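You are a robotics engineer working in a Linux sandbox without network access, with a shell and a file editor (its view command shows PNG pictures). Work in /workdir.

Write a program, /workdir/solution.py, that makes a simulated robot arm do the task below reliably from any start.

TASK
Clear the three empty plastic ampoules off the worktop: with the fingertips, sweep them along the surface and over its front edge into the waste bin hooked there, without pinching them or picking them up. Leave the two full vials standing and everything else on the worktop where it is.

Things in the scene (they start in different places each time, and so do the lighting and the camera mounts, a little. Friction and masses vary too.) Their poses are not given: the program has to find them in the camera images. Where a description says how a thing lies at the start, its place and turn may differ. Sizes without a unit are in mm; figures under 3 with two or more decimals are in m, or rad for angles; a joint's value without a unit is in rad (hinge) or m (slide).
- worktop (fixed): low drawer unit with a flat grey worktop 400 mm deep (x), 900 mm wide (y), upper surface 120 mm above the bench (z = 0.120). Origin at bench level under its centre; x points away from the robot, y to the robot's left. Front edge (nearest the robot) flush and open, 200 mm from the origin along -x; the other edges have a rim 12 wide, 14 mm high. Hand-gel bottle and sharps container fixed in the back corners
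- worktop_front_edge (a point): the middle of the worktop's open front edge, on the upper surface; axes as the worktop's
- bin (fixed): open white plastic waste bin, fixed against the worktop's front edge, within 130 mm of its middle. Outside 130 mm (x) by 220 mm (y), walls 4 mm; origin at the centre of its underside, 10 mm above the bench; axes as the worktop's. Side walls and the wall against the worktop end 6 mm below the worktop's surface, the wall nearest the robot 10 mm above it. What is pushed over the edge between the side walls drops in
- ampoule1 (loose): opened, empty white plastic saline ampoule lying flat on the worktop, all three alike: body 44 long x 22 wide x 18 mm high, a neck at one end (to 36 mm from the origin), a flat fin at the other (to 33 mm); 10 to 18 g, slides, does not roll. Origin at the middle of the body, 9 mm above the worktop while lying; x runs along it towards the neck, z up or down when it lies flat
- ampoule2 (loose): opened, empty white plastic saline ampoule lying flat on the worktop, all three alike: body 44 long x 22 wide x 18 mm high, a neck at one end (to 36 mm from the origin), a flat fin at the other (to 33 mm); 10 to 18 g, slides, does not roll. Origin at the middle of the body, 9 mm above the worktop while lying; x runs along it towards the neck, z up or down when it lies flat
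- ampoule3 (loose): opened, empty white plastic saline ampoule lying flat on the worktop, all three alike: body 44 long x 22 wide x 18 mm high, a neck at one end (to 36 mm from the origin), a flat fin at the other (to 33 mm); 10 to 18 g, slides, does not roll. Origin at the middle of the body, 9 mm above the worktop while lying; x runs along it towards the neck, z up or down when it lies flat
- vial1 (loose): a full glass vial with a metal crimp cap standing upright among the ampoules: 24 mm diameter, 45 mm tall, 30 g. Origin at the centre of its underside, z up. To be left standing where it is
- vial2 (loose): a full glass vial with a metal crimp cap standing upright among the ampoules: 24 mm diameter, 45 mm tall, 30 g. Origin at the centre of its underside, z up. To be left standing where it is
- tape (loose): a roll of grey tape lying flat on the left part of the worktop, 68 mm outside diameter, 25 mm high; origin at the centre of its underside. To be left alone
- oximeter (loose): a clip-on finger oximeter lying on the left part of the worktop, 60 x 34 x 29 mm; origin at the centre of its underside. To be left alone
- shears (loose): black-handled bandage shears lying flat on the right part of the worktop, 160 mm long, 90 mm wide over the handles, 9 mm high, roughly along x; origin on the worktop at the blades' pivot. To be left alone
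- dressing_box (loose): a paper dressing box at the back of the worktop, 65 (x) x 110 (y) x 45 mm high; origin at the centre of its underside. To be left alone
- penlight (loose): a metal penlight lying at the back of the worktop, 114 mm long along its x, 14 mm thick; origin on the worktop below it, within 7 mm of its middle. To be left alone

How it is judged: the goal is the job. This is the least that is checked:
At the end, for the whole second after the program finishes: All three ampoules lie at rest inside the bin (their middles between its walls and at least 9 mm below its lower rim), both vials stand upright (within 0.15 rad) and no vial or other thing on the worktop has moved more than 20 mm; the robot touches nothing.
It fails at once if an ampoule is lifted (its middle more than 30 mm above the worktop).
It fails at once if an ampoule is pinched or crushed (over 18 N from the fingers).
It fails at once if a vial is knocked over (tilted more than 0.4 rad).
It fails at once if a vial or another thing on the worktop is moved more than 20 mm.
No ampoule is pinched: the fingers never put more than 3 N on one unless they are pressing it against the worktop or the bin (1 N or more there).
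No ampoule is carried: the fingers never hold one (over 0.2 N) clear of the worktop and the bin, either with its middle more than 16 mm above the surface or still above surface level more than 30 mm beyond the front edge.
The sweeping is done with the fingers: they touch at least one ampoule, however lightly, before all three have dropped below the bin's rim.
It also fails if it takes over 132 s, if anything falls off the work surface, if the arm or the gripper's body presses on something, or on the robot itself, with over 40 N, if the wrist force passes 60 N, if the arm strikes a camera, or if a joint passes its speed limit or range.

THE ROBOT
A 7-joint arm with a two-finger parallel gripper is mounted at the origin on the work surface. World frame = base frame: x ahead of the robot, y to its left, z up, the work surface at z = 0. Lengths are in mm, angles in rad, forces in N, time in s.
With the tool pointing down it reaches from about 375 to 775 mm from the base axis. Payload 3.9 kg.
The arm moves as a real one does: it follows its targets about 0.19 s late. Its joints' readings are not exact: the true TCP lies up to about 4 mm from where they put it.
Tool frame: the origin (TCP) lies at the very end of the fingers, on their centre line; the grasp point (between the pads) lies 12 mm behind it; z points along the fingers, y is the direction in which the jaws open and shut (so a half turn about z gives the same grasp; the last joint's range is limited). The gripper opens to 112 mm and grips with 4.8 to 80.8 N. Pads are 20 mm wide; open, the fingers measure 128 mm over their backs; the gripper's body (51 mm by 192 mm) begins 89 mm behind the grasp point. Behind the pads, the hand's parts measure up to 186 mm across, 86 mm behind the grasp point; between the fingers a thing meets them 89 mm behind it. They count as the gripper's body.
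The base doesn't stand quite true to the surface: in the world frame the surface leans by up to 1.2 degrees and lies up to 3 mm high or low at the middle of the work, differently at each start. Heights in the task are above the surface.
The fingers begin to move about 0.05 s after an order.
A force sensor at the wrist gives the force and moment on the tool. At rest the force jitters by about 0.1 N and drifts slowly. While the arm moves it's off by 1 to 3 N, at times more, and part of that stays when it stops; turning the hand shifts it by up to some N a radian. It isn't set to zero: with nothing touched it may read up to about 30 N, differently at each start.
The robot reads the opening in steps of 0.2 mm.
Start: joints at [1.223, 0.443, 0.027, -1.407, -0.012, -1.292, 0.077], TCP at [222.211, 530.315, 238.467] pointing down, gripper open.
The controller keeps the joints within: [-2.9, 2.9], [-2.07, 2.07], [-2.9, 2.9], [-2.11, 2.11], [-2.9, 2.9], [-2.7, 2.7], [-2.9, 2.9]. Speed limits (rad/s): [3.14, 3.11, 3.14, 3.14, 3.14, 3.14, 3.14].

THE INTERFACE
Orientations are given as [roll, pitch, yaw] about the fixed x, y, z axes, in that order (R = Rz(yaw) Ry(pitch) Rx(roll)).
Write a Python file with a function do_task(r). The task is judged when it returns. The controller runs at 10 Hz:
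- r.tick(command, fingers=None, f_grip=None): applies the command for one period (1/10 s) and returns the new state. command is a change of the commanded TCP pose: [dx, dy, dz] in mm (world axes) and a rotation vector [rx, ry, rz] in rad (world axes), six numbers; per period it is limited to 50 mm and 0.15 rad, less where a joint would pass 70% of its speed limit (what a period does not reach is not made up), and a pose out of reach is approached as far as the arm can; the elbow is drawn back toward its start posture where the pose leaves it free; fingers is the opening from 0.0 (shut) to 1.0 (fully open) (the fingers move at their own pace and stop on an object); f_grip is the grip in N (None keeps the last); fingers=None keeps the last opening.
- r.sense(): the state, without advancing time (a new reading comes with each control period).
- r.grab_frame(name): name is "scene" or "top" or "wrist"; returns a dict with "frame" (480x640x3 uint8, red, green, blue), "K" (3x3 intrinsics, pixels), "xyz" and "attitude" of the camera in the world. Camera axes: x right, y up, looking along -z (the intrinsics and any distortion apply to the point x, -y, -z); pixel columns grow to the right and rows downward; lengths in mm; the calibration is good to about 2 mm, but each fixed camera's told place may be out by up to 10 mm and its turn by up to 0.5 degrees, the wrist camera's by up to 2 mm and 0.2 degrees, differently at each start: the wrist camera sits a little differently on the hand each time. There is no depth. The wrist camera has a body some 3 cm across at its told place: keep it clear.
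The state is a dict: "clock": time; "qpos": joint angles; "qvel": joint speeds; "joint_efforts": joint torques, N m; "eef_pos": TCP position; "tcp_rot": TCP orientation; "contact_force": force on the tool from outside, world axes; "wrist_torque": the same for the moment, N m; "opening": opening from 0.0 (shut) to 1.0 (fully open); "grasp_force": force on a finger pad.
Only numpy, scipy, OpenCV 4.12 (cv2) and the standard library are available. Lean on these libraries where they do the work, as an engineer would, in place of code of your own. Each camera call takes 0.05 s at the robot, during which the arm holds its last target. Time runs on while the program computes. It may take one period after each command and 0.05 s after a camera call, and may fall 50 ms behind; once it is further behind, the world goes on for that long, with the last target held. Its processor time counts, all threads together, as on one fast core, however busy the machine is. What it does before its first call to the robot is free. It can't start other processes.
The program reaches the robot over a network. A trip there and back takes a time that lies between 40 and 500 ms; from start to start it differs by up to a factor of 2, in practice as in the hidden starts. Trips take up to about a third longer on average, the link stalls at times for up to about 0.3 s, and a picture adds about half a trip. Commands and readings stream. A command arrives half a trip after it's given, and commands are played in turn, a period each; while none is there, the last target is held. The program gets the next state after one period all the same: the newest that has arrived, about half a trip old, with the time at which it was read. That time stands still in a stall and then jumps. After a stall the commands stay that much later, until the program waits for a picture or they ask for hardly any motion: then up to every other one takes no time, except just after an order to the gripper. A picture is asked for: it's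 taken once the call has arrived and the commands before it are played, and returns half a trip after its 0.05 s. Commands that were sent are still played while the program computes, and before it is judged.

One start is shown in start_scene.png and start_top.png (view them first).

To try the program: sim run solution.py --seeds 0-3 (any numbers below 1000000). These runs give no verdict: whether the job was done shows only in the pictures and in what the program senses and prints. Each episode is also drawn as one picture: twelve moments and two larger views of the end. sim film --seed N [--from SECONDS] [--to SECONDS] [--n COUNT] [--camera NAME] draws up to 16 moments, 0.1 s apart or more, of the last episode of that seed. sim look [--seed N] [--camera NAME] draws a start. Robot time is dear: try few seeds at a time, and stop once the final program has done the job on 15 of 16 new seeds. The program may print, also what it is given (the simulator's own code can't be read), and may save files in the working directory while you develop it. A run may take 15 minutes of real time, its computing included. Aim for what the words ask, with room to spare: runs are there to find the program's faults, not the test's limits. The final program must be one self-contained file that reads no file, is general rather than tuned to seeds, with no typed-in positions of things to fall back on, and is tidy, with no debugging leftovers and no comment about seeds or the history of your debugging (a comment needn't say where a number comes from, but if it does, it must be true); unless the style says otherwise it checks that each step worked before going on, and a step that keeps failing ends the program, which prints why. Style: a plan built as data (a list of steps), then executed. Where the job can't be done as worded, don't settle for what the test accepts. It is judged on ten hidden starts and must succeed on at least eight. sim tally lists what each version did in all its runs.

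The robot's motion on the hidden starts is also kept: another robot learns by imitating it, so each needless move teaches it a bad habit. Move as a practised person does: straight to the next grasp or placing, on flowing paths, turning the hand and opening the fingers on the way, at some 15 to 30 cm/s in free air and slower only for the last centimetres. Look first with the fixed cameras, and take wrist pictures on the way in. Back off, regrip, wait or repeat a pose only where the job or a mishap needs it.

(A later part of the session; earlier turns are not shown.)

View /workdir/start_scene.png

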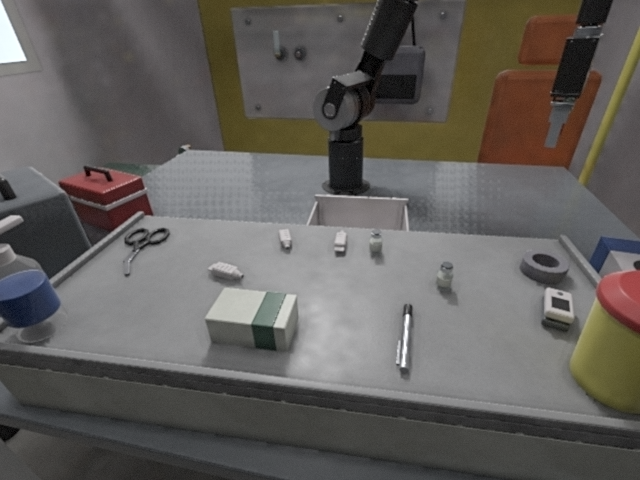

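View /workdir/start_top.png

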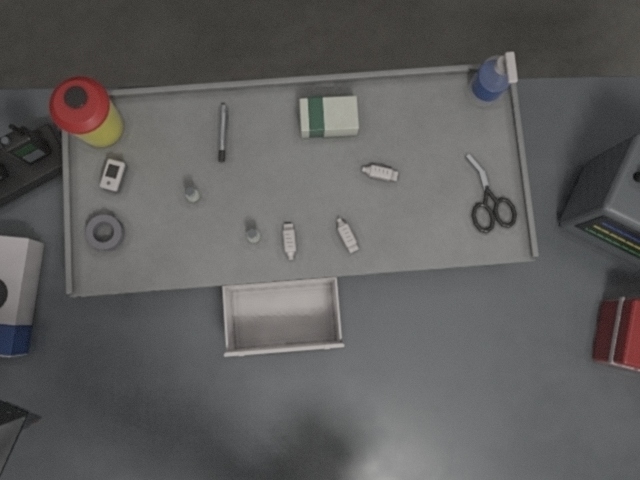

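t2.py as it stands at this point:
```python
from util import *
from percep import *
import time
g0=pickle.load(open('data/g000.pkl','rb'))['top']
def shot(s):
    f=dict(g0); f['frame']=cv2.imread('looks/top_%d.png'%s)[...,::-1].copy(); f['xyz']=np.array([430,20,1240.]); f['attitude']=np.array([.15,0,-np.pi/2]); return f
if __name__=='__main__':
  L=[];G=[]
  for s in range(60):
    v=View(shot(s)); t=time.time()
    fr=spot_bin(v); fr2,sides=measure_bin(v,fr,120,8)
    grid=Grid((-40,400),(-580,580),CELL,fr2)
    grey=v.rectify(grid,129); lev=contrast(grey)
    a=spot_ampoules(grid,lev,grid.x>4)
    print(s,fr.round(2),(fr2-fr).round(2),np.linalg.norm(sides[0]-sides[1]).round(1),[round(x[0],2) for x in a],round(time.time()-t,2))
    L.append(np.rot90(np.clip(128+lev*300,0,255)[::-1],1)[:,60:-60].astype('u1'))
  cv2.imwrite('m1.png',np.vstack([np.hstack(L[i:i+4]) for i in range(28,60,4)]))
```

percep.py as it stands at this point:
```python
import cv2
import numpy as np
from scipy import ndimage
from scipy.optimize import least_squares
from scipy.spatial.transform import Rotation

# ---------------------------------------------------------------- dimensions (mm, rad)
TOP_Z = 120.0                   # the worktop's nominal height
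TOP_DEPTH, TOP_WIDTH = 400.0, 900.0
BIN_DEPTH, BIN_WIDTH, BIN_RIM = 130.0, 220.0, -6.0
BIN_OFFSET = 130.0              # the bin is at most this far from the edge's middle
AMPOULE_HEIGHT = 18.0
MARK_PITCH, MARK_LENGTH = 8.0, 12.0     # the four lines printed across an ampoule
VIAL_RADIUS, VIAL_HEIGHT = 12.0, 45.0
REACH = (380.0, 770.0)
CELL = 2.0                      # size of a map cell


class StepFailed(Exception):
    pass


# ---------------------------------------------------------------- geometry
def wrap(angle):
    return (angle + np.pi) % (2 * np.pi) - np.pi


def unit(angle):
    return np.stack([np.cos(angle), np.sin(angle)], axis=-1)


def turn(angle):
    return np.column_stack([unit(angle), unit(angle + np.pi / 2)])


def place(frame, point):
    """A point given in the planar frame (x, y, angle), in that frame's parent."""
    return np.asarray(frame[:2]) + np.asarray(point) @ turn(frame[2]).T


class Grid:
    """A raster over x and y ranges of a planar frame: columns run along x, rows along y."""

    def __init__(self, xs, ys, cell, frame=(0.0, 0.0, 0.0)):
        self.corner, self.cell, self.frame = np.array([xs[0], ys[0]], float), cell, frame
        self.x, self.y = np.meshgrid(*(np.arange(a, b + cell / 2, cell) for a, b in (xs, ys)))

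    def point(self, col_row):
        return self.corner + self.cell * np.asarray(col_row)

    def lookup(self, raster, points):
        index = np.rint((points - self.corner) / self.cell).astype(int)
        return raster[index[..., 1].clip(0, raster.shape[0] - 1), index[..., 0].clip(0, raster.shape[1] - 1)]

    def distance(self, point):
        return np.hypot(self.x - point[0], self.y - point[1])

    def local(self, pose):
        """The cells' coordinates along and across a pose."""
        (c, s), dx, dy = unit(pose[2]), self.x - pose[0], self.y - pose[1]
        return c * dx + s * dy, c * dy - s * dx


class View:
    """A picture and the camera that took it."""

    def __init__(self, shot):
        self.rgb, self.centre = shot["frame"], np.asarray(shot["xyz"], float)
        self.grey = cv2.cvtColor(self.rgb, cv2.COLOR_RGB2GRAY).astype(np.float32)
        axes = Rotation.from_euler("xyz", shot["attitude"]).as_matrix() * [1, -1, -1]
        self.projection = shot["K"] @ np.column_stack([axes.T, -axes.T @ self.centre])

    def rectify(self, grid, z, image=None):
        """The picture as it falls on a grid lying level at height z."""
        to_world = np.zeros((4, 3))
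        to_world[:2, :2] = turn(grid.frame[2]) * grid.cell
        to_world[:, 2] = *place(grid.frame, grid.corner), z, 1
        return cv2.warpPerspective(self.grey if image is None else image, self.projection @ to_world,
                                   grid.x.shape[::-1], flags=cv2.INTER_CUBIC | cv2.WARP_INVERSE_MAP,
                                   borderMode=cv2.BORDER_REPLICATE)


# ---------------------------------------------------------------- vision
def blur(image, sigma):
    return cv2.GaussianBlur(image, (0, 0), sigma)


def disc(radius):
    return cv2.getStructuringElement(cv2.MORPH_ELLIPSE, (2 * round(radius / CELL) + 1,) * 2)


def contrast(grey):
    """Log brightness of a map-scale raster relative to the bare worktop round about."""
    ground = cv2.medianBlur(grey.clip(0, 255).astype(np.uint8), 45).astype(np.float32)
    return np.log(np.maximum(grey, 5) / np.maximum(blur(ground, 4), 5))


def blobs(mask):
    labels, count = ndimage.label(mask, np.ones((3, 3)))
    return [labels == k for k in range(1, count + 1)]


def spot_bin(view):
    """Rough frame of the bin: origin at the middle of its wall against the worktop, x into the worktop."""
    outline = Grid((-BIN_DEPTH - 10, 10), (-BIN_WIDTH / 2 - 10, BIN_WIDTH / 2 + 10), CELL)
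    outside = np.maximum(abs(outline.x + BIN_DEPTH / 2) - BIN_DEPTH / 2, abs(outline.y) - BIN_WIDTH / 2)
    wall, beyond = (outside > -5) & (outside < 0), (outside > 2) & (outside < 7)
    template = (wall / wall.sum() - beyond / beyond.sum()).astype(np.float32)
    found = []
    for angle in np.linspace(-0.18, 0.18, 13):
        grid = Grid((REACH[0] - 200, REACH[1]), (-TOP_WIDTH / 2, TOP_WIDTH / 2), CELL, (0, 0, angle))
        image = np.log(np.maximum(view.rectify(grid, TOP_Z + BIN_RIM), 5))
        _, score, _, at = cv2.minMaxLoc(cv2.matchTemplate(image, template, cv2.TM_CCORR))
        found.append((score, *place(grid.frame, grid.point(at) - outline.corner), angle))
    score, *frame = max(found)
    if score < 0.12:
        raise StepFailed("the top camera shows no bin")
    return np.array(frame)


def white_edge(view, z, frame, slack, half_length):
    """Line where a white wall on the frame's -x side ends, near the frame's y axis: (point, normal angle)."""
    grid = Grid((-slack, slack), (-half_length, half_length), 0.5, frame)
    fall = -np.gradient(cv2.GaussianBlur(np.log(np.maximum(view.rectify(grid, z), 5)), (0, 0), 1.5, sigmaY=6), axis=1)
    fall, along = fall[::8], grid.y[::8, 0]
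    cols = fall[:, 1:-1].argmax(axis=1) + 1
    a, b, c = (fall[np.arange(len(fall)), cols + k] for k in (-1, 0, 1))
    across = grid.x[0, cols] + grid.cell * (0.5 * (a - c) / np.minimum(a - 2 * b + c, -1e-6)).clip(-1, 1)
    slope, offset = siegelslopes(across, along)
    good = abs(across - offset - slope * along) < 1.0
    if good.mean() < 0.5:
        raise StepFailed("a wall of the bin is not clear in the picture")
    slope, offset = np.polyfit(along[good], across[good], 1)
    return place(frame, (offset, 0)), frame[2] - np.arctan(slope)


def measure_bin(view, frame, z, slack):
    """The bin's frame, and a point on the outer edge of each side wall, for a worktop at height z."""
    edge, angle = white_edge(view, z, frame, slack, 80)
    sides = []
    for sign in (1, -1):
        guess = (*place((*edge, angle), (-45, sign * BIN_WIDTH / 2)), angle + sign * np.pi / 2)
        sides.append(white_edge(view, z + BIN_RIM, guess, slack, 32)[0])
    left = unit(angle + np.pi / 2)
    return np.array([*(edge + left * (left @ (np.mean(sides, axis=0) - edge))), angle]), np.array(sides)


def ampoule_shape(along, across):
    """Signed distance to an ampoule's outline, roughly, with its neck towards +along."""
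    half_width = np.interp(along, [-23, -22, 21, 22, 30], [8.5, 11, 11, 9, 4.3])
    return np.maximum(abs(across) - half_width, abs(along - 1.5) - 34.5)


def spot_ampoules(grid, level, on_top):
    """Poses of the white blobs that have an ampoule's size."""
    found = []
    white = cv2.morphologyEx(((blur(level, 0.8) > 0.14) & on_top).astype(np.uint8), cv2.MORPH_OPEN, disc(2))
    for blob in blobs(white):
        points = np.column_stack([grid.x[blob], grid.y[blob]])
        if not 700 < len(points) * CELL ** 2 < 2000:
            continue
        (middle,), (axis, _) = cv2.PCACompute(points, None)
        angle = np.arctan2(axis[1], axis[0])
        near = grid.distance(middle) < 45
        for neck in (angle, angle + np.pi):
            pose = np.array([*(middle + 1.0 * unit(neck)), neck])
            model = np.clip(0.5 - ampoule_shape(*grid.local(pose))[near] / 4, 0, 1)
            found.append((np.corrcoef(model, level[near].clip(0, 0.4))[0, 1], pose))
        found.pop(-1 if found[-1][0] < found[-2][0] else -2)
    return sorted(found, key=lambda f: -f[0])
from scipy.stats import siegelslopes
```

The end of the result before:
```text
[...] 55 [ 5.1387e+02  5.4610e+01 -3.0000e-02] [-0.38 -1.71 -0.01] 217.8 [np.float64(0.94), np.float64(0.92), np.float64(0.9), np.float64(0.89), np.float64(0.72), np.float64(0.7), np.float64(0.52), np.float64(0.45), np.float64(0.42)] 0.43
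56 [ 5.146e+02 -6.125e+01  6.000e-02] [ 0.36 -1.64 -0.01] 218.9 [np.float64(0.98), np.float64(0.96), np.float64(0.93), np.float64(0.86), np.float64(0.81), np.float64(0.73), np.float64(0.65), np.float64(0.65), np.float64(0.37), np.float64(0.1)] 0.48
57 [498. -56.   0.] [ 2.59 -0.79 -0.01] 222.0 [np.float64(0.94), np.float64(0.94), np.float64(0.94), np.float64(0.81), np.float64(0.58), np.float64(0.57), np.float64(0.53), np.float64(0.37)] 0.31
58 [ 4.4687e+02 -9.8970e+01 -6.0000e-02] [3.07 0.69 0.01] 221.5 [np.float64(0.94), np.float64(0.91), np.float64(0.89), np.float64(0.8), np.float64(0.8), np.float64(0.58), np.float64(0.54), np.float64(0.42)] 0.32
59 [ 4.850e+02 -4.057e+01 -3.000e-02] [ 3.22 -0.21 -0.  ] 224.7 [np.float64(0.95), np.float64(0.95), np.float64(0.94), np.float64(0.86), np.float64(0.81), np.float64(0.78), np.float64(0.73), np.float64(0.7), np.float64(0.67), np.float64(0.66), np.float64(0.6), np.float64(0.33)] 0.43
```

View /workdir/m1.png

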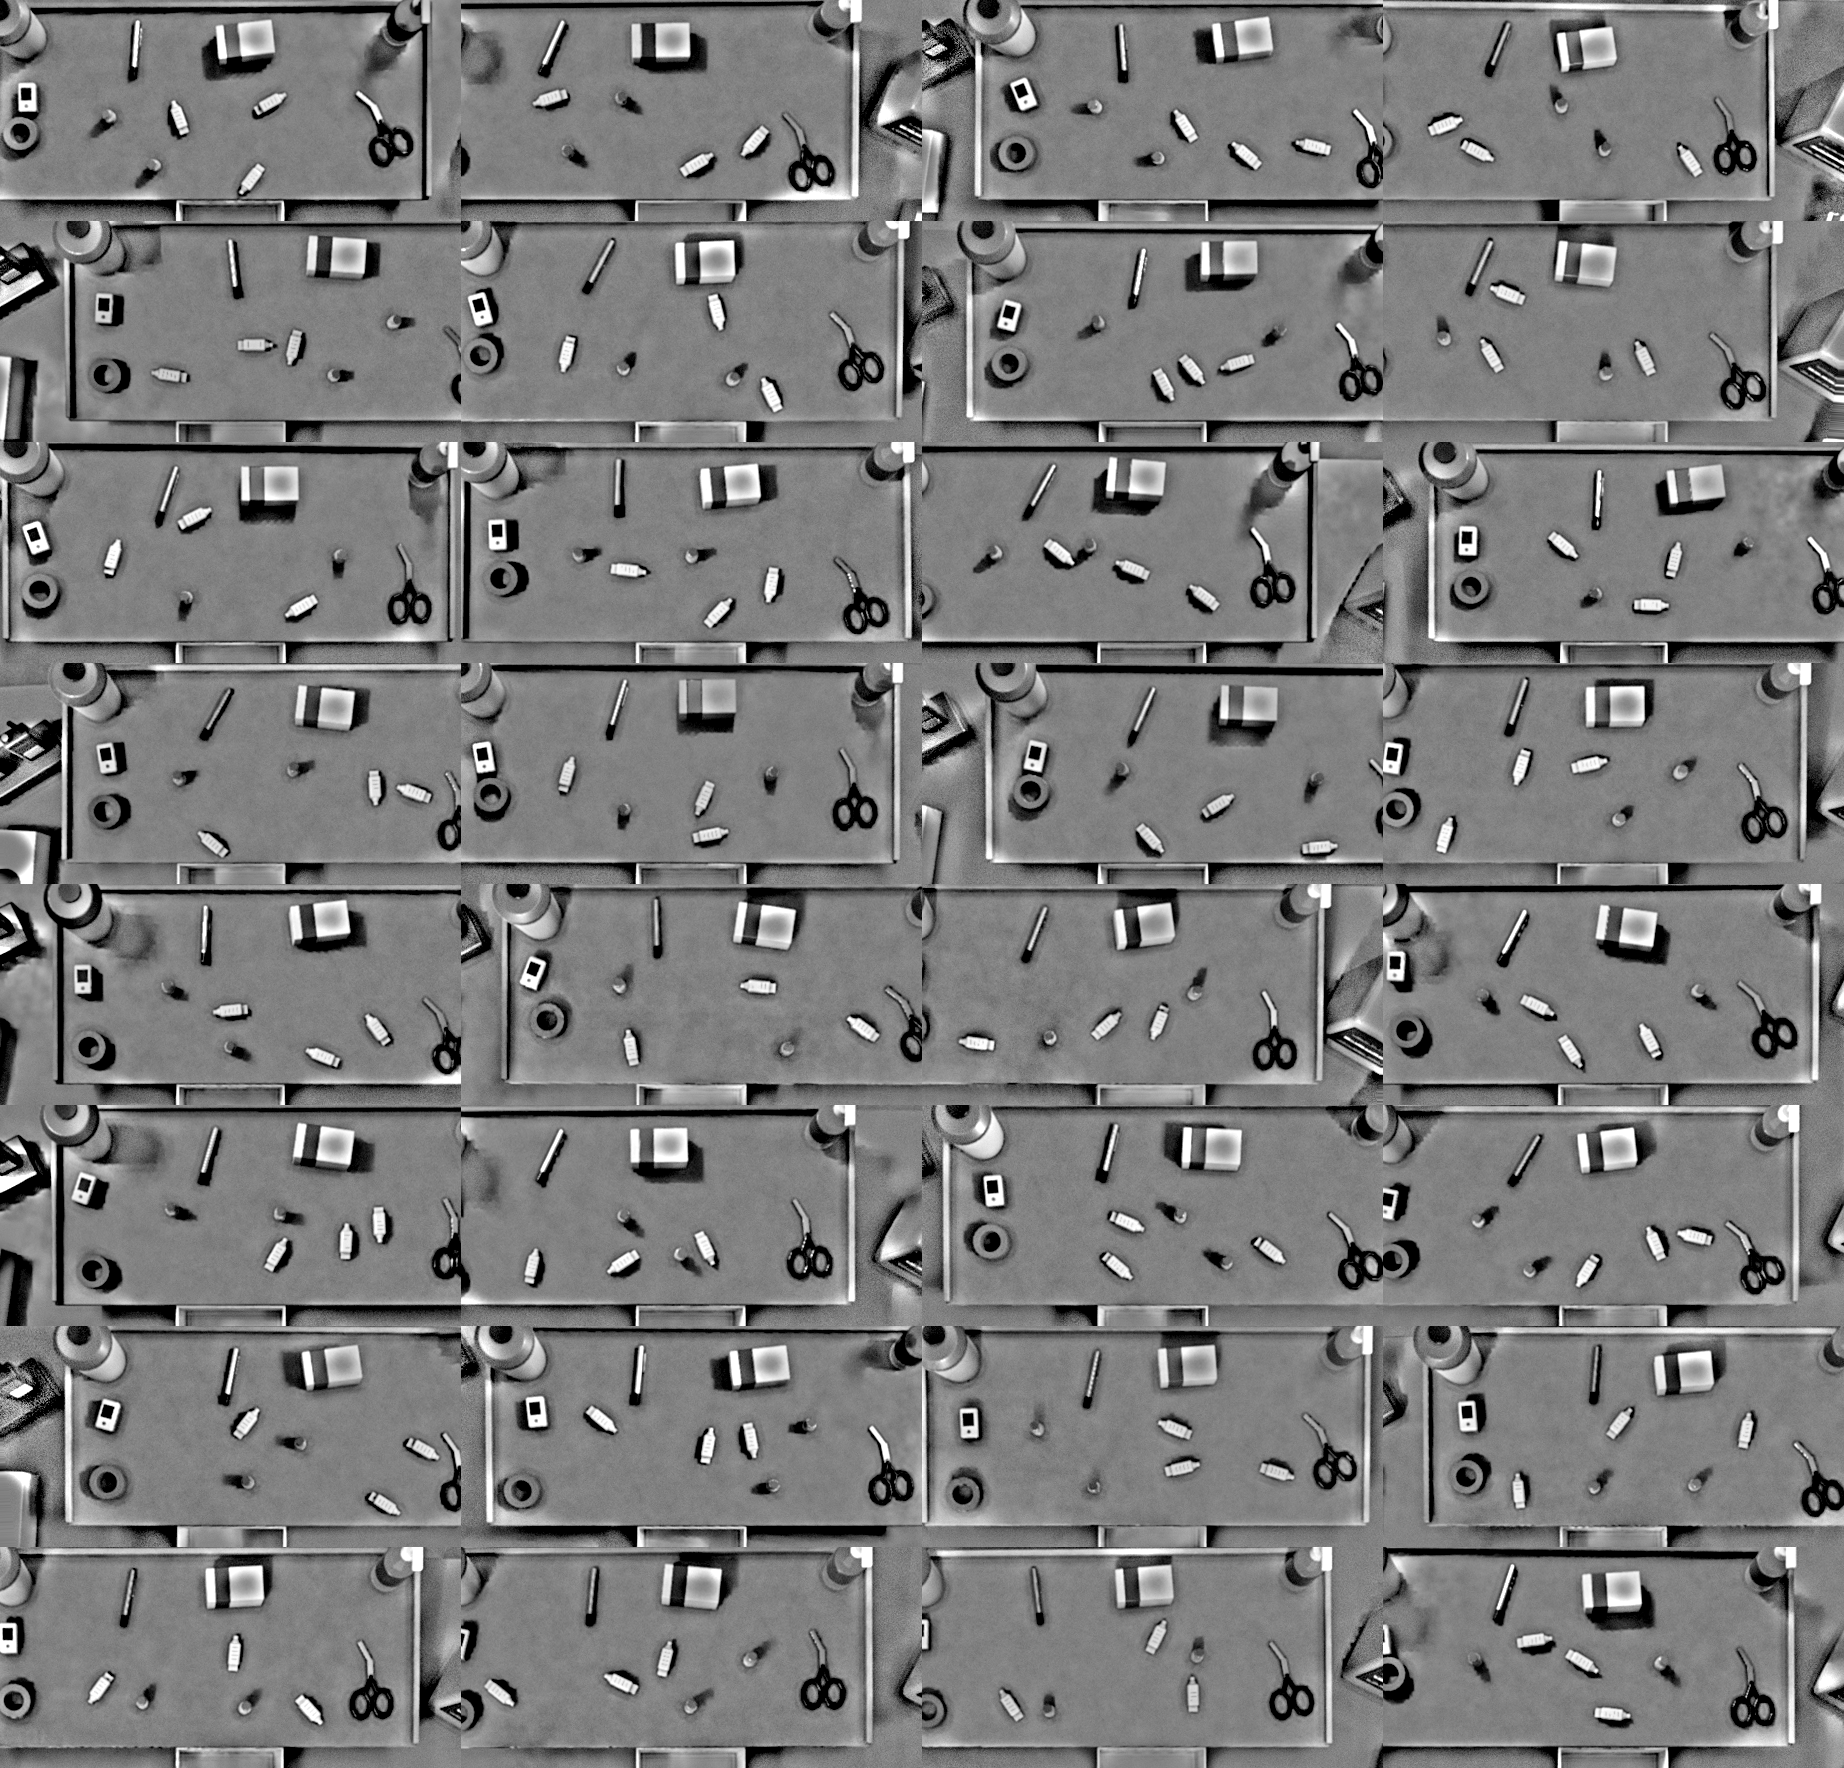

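```bash
cd /workdir; python3 - <<'E'
s=open('percep.py').read()
s=s.replace('''    ground = cv2.medianBlur(grey.clip(0, 255).astype(np.uint8), 45).astype(np.float32)
    return np.log(np.maximum(grey, 5) / np.maximum(blur(ground, 4), 5))''','''    padded = np.pad(grey.clip(0, 255).astype(np.uint8), 30, "reflect")
    ground = cv2.medianBlur(padded, 61)[30:-30, 30:-30].astype(np.float32)
    return np.log(np.maximum(grey, 5) / np.maximum(blur(ground, 4), 5))''')
s=s.replace("(blur(level, 0.8) > 0.14) & on_top","(blur(level, 0.8) > 0.14)").replace("grid, level, on_top","grid, level")
s+='''

def worktop_grid(view, frame):
    """A grid in the bin's frame over the worktop's inside, found from its two side rims."""
    wide = Grid((20, 250), (-TOP_WIDTH / 2 - BIN_OFFSET - 30, TOP_WIDTH / 2 + BIN_OFFSET + 30), CELL, frame)
    image = np.log(np.maximum(view.rectify(wide, TOP_Z + 10), 5))
    lines = ndimage.uniform_filter1d(np.median(abs(np.gradient(image, axis=0)), axis=1), 9)
    apart = round((TOP_WIDTH - 12) / CELL)
    middle = wide.y[np.argmax(lines[apart:] * lines[:-apart]), 0] + apart * CELL / 2
    half = TOP_WIDTH / 2 - 24
    return Grid((6, TOP_DEPTH - 30), (middle - half, middle + half), CELL, frame)
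'''
open('percep.py','w').write(s)
E
cat > t3.py <<'E'
from t2 import *
C=[];L=[]
for s in range(60):
    v=View(shot(s))
    fr=spot_bin(v); fr,sides=measure_bin(v,fr,120,8)
    grid=worktop_grid(v,fr)
    grey=v.rectify(grid,129); lev=contrast(grey)
    a=spot_ampoules(grid,lev)
    b=blur(lev,0.7); g=np.hypot(*np.gradient(b))
    m=cv2.morphologyEx((g>0.022).astype('u1'),cv2.MORPH_CLOSE,disc(4)); m=ndimage.binary_fill_holes(m)
    for _,p in a[:3]: m&=ampoule_shape(*grid.local(p))>9
    c=[]
    for bl in blobs(m):
        ar=bl.sum()*4; x,y=grid.x[bl].mean(),grid.y[bl].mean()
        if 400<ar<2200 and x<270 and abs(y-grid.y.mean())<330:
            c.append(ar); C.append(np.clip(128+400*np.log(v.rectify(Grid((x-32,x+31.5),(y-32,y+31.5),.5,fr),155)/np.median(grey[max(0,int((y-grid.corner[1])/2)-30):][:60,max(0,int(x/2)-30):][:,:60])),0,255).astype('u1'))
    print(s,[float(round(x[0],2)) for x in a],c,grid.y.mean().round())
    L.append(cv2.resize(np.rot90((np.clip(g*2500,0,200)+m*55)[::-1],1).astype('u1'),(427,183)))
C+=[C[0]*0]*(-len(C)%15)
cv2.imwrite('m2.png',np.vstack([np.hstack(C[i:i+15]) for i in range(0,len(C),15)]))
cv2.imwrite('m1.png',np.vstack([np.hstack(L[i:i+4]) for i in range(28,60,4)]))
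E
python3 t3.py | sed 's/np.int64//g'
```

View /workdir/m1.png

View /workdir/m2.png

```text
0 [0.95, 0.93, 0.91, 0.78, 0.36] [(440), (736), (792)] -114.0
1 [0.97, 0.97, 0.96, 0.79, 0.7, 0.43] [(580), (652)] 14.0
2 [0.96, 0.95, 0.89, 0.88, 0.81, 0.35] [(584), (824)] -62.0
3 [0.93, 0.93, 0.93, 0.9, 0.85, 0.84, 0.78, 0.34] [(656), (956), (860), (2060), (2020)] 6.0
4 [0.95, 0.95, 0.94, 0.7, 0.38] [(2156), (484), (496), (448)] 34.0
5 [0.97, 0.97, 0.96, 0.84, 0.37] [(464), (600), (584), (2100)] 22.0
6 [0.95, 0.9, 0.89, 0.78, 0.69, 0.35] [(456), (708)] -36.0
7 [0.94, 0.93, 0.91, 0.9, 0.78, 0.78, 0.48] [(900), (940), (516)] -102.0
8 [0.96, 0.95, 0.93, 0.74, 0.42] [(640), (2180), (516), (512), (592)] 32.0
9 [0.96, 0.95, 0.92, 0.86, 0.8, 0.42] [(612), (2080), (2092)] -112.0
10 [0.95, 0.94, 0.93, 0.8, 0.72, 0.45] [(404), (496), (2052), (2052)] 88.0
11 [0.93, 0.93, 0.88, 0.7, 0.43] [(2116), (1964), (420), (452)] -106.0
12 [0.95, 0.87, 0.85, 0.74, 0.74, 0.51, 0.44] [(540), (600), (860)] 72.0
13 [0.93, 0.9, 0.87, 0.83] [(408), (2144), (1932)] -124.0
14 [0.94, 0.91, 0.91, 0.81, 0.74, 0.31] [(644), (2028), (1996), (772)] -10.0
15 [0.95, 0.94, 0.92, 0.79, 0.72, 0.7, 0.41] [(1792), (568), (500), (1864)] 94.0
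16 [0.93, 0.88, 0.88, 0.74, 0.65, 0.45] [(528), (572), (604)] 122.0
17 [0.95, 0.92, 0.92, 0.84] [(460), (2096), (564), (2036)] 22.0
18 [0.97, 0.97, 0.95, 0.74, 0.39] [(564), (664)] -26.0
19 [0.96, 0.95, 0.93, 0.73, 0.66, 0.66, 0.53, 0.38] [(500), (1860), (2016), (412), (432)] -50.0
20 [0.97, 0.96, 0.95, 0.75, 0.42] [(1980), (468), (496), (536)] 114.0
21 [0.92, 0.9, 0.88, 0.85, 0.79, 0.75, 0.39] [(648), (1956), (1884)] -124.0
22 [0.98, 0.97, 0.94, 0.9, 0.86, 0.77, 0.45] [(960), (848), (2084), (860)] -136.0
23 [0.94, 0.94, 0.88, 0.87, 0.7, 0.64, 0.31] [(1944), (612), (1928), (676), (628)] -84.0
24 [0.98, 0.96, 0.95, 0.91, 0.88, 0.34] [(780), (2032), (2112), (740)] -28.0
25 [0.86, 0.85, 0.85, 0.77, 0.71, 0.4] [(2112), (720), (1960), (480)] 82.0
26 [0.97, 0.96, 0.96, 0.8, 0.69, 0.38] [(432), (2036)] -16.0
27 [0.94, 0.94, 0.94, 0.74, 0.36] [(892), (804), (488), (664)] -66.0
28 [0.93, 0.88, 0.84, 0.79, 0.76, 0.73, 0.56] [(816), (816)] 46.0
29 [0.97, 0.96, 0.91, 0.88, 0.82, 0.81] [(932), (916), (2120)] 116.0
30 [0.96, 0.95, 0.93, 0.77, 0.68, 0.43] [(688), (700), (740)] -94.0
31 [0.97, 0.94, 0.94, 0.72, 0.39] [(2148), (476), (424), (548)] 126.0
32 [0.91, 0.89, 0.87, 0.84, 0.83] [(1924), (604), (424)] -128.0
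33 [0.98, 0.98, 0.95, 0.82, 0.74, 0.33] [(460), (1920), (708)] 30.0
34 [0.93, 0.93, 0.9, 0.8, 0.76, 0.71, 0.51, 0.4] [(1844), (688), (804), (804)] -66.0
35 [0.97, 0.95, 0.95, 0.77, 0.39] [(2040)] 134.0
36 [0.96, 0.95, 0.89, 0.75, 0.34] [(2020), (704), (716), (856)] 4.0
37 [0.97, 0.96, 0.96, 0.88, 0.37] [(672), (724), (508), (2088)] 6.0
38 [0.95, 0.93, 0.93, 0.8, 0.77, 0.71, 0.32] [(1020), (988), (1816), (948)] 128.0
39 [0.95, 0.94, 0.87, 0.76, 0.71, 0.67, 0.53, 0.36] [(1704), (512), (444), (1976), (660)] -68.0
40 [0.95, 0.94, 0.85, 0.75, 0.4] [(484), (536), (468), (2116)] -112.0
41 [0.94, 0.87, 0.87, 0.73, 0.32] [(1932), (704), (1812), (780)] 44.0
42 [0.94, 0.89, 0.86, 0.85, 0.75, 0.33] [(860), (1108)] -116.0
43 [0.98, 0.96, 0.96, 0.82, 0.76, 0.36] [(2028), (408)] 66.0
44 [0.9, 0.89, 0.89, 0.89, 0.87, 0.84, 0.57, 0.4] [(600), (2132), (1904)] -102.0
45 [0.96, 0.96, 0.95, 0.77, 0.63, 0.35] [(784), (648), (776), (652), (796)] -80.0
46 [0.95, 0.94, 0.88, 0.82, 0.56, 0.37] [(716), (868), (476)] 106.0
47 [0.94, 0.94, 0.91, 0.89, 0.83, 0.81, 0.48] [(692), (2056)] 40.0
48 [0.97, 0.95, 0.95, 0.9, 0.8, 0.77, 0.5, 0.42, 0.3] [(944), (940), (908)] -102.0
49 [0.96, 0.96, 0.9, 0.86, 0.84, 0.81, 0.5] [(2168), (1016), (1000)] 112.0
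50 [0.9, 0.89, 0.87, 0.77, 0.43] [(984), (744)] -34.0
51 [0.96, 0.94, 0.89, 0.81, 0.45] [(428), (468), (724), (620), (2140)] 72.0
52 [0.89, 0.85, 0.85, 0.77, 0.45] [(744), (764), (648)] -118.0
53 [0.97, 0.96, 0.95, 0.76, 0.71, 0.67, 0.56, 0.4] [(1880), (2104), (756), (656), (744)] -42.0
54 [0.94, 0.94, 0.87, 0.78, 0.57, 0.38] [(624), (588), (616), (1860)] 14.0
55 [0.94, 0.92, 0.9, 0.84, 0.73, 0.43] [(820)] -68.0
56 [0.98, 0.96, 0.93, 0.82, 0.69, 0.38] [(408), (544), (692)] 60.0
57 [0.94, 0.94, 0.93, 0.77, 0.71, 0.38] [(788), (648), (488), (844)] 88.0
58 [0.94, 0.9, 0.89, 0.75, 0.61, 0.44] [(1920), (1908), (440)] 88.0
59 [0.95, 0.94, 0.94, 0.87, 0.83, 0.33] [(940), (800), (1120), (2124)] 88.0
```

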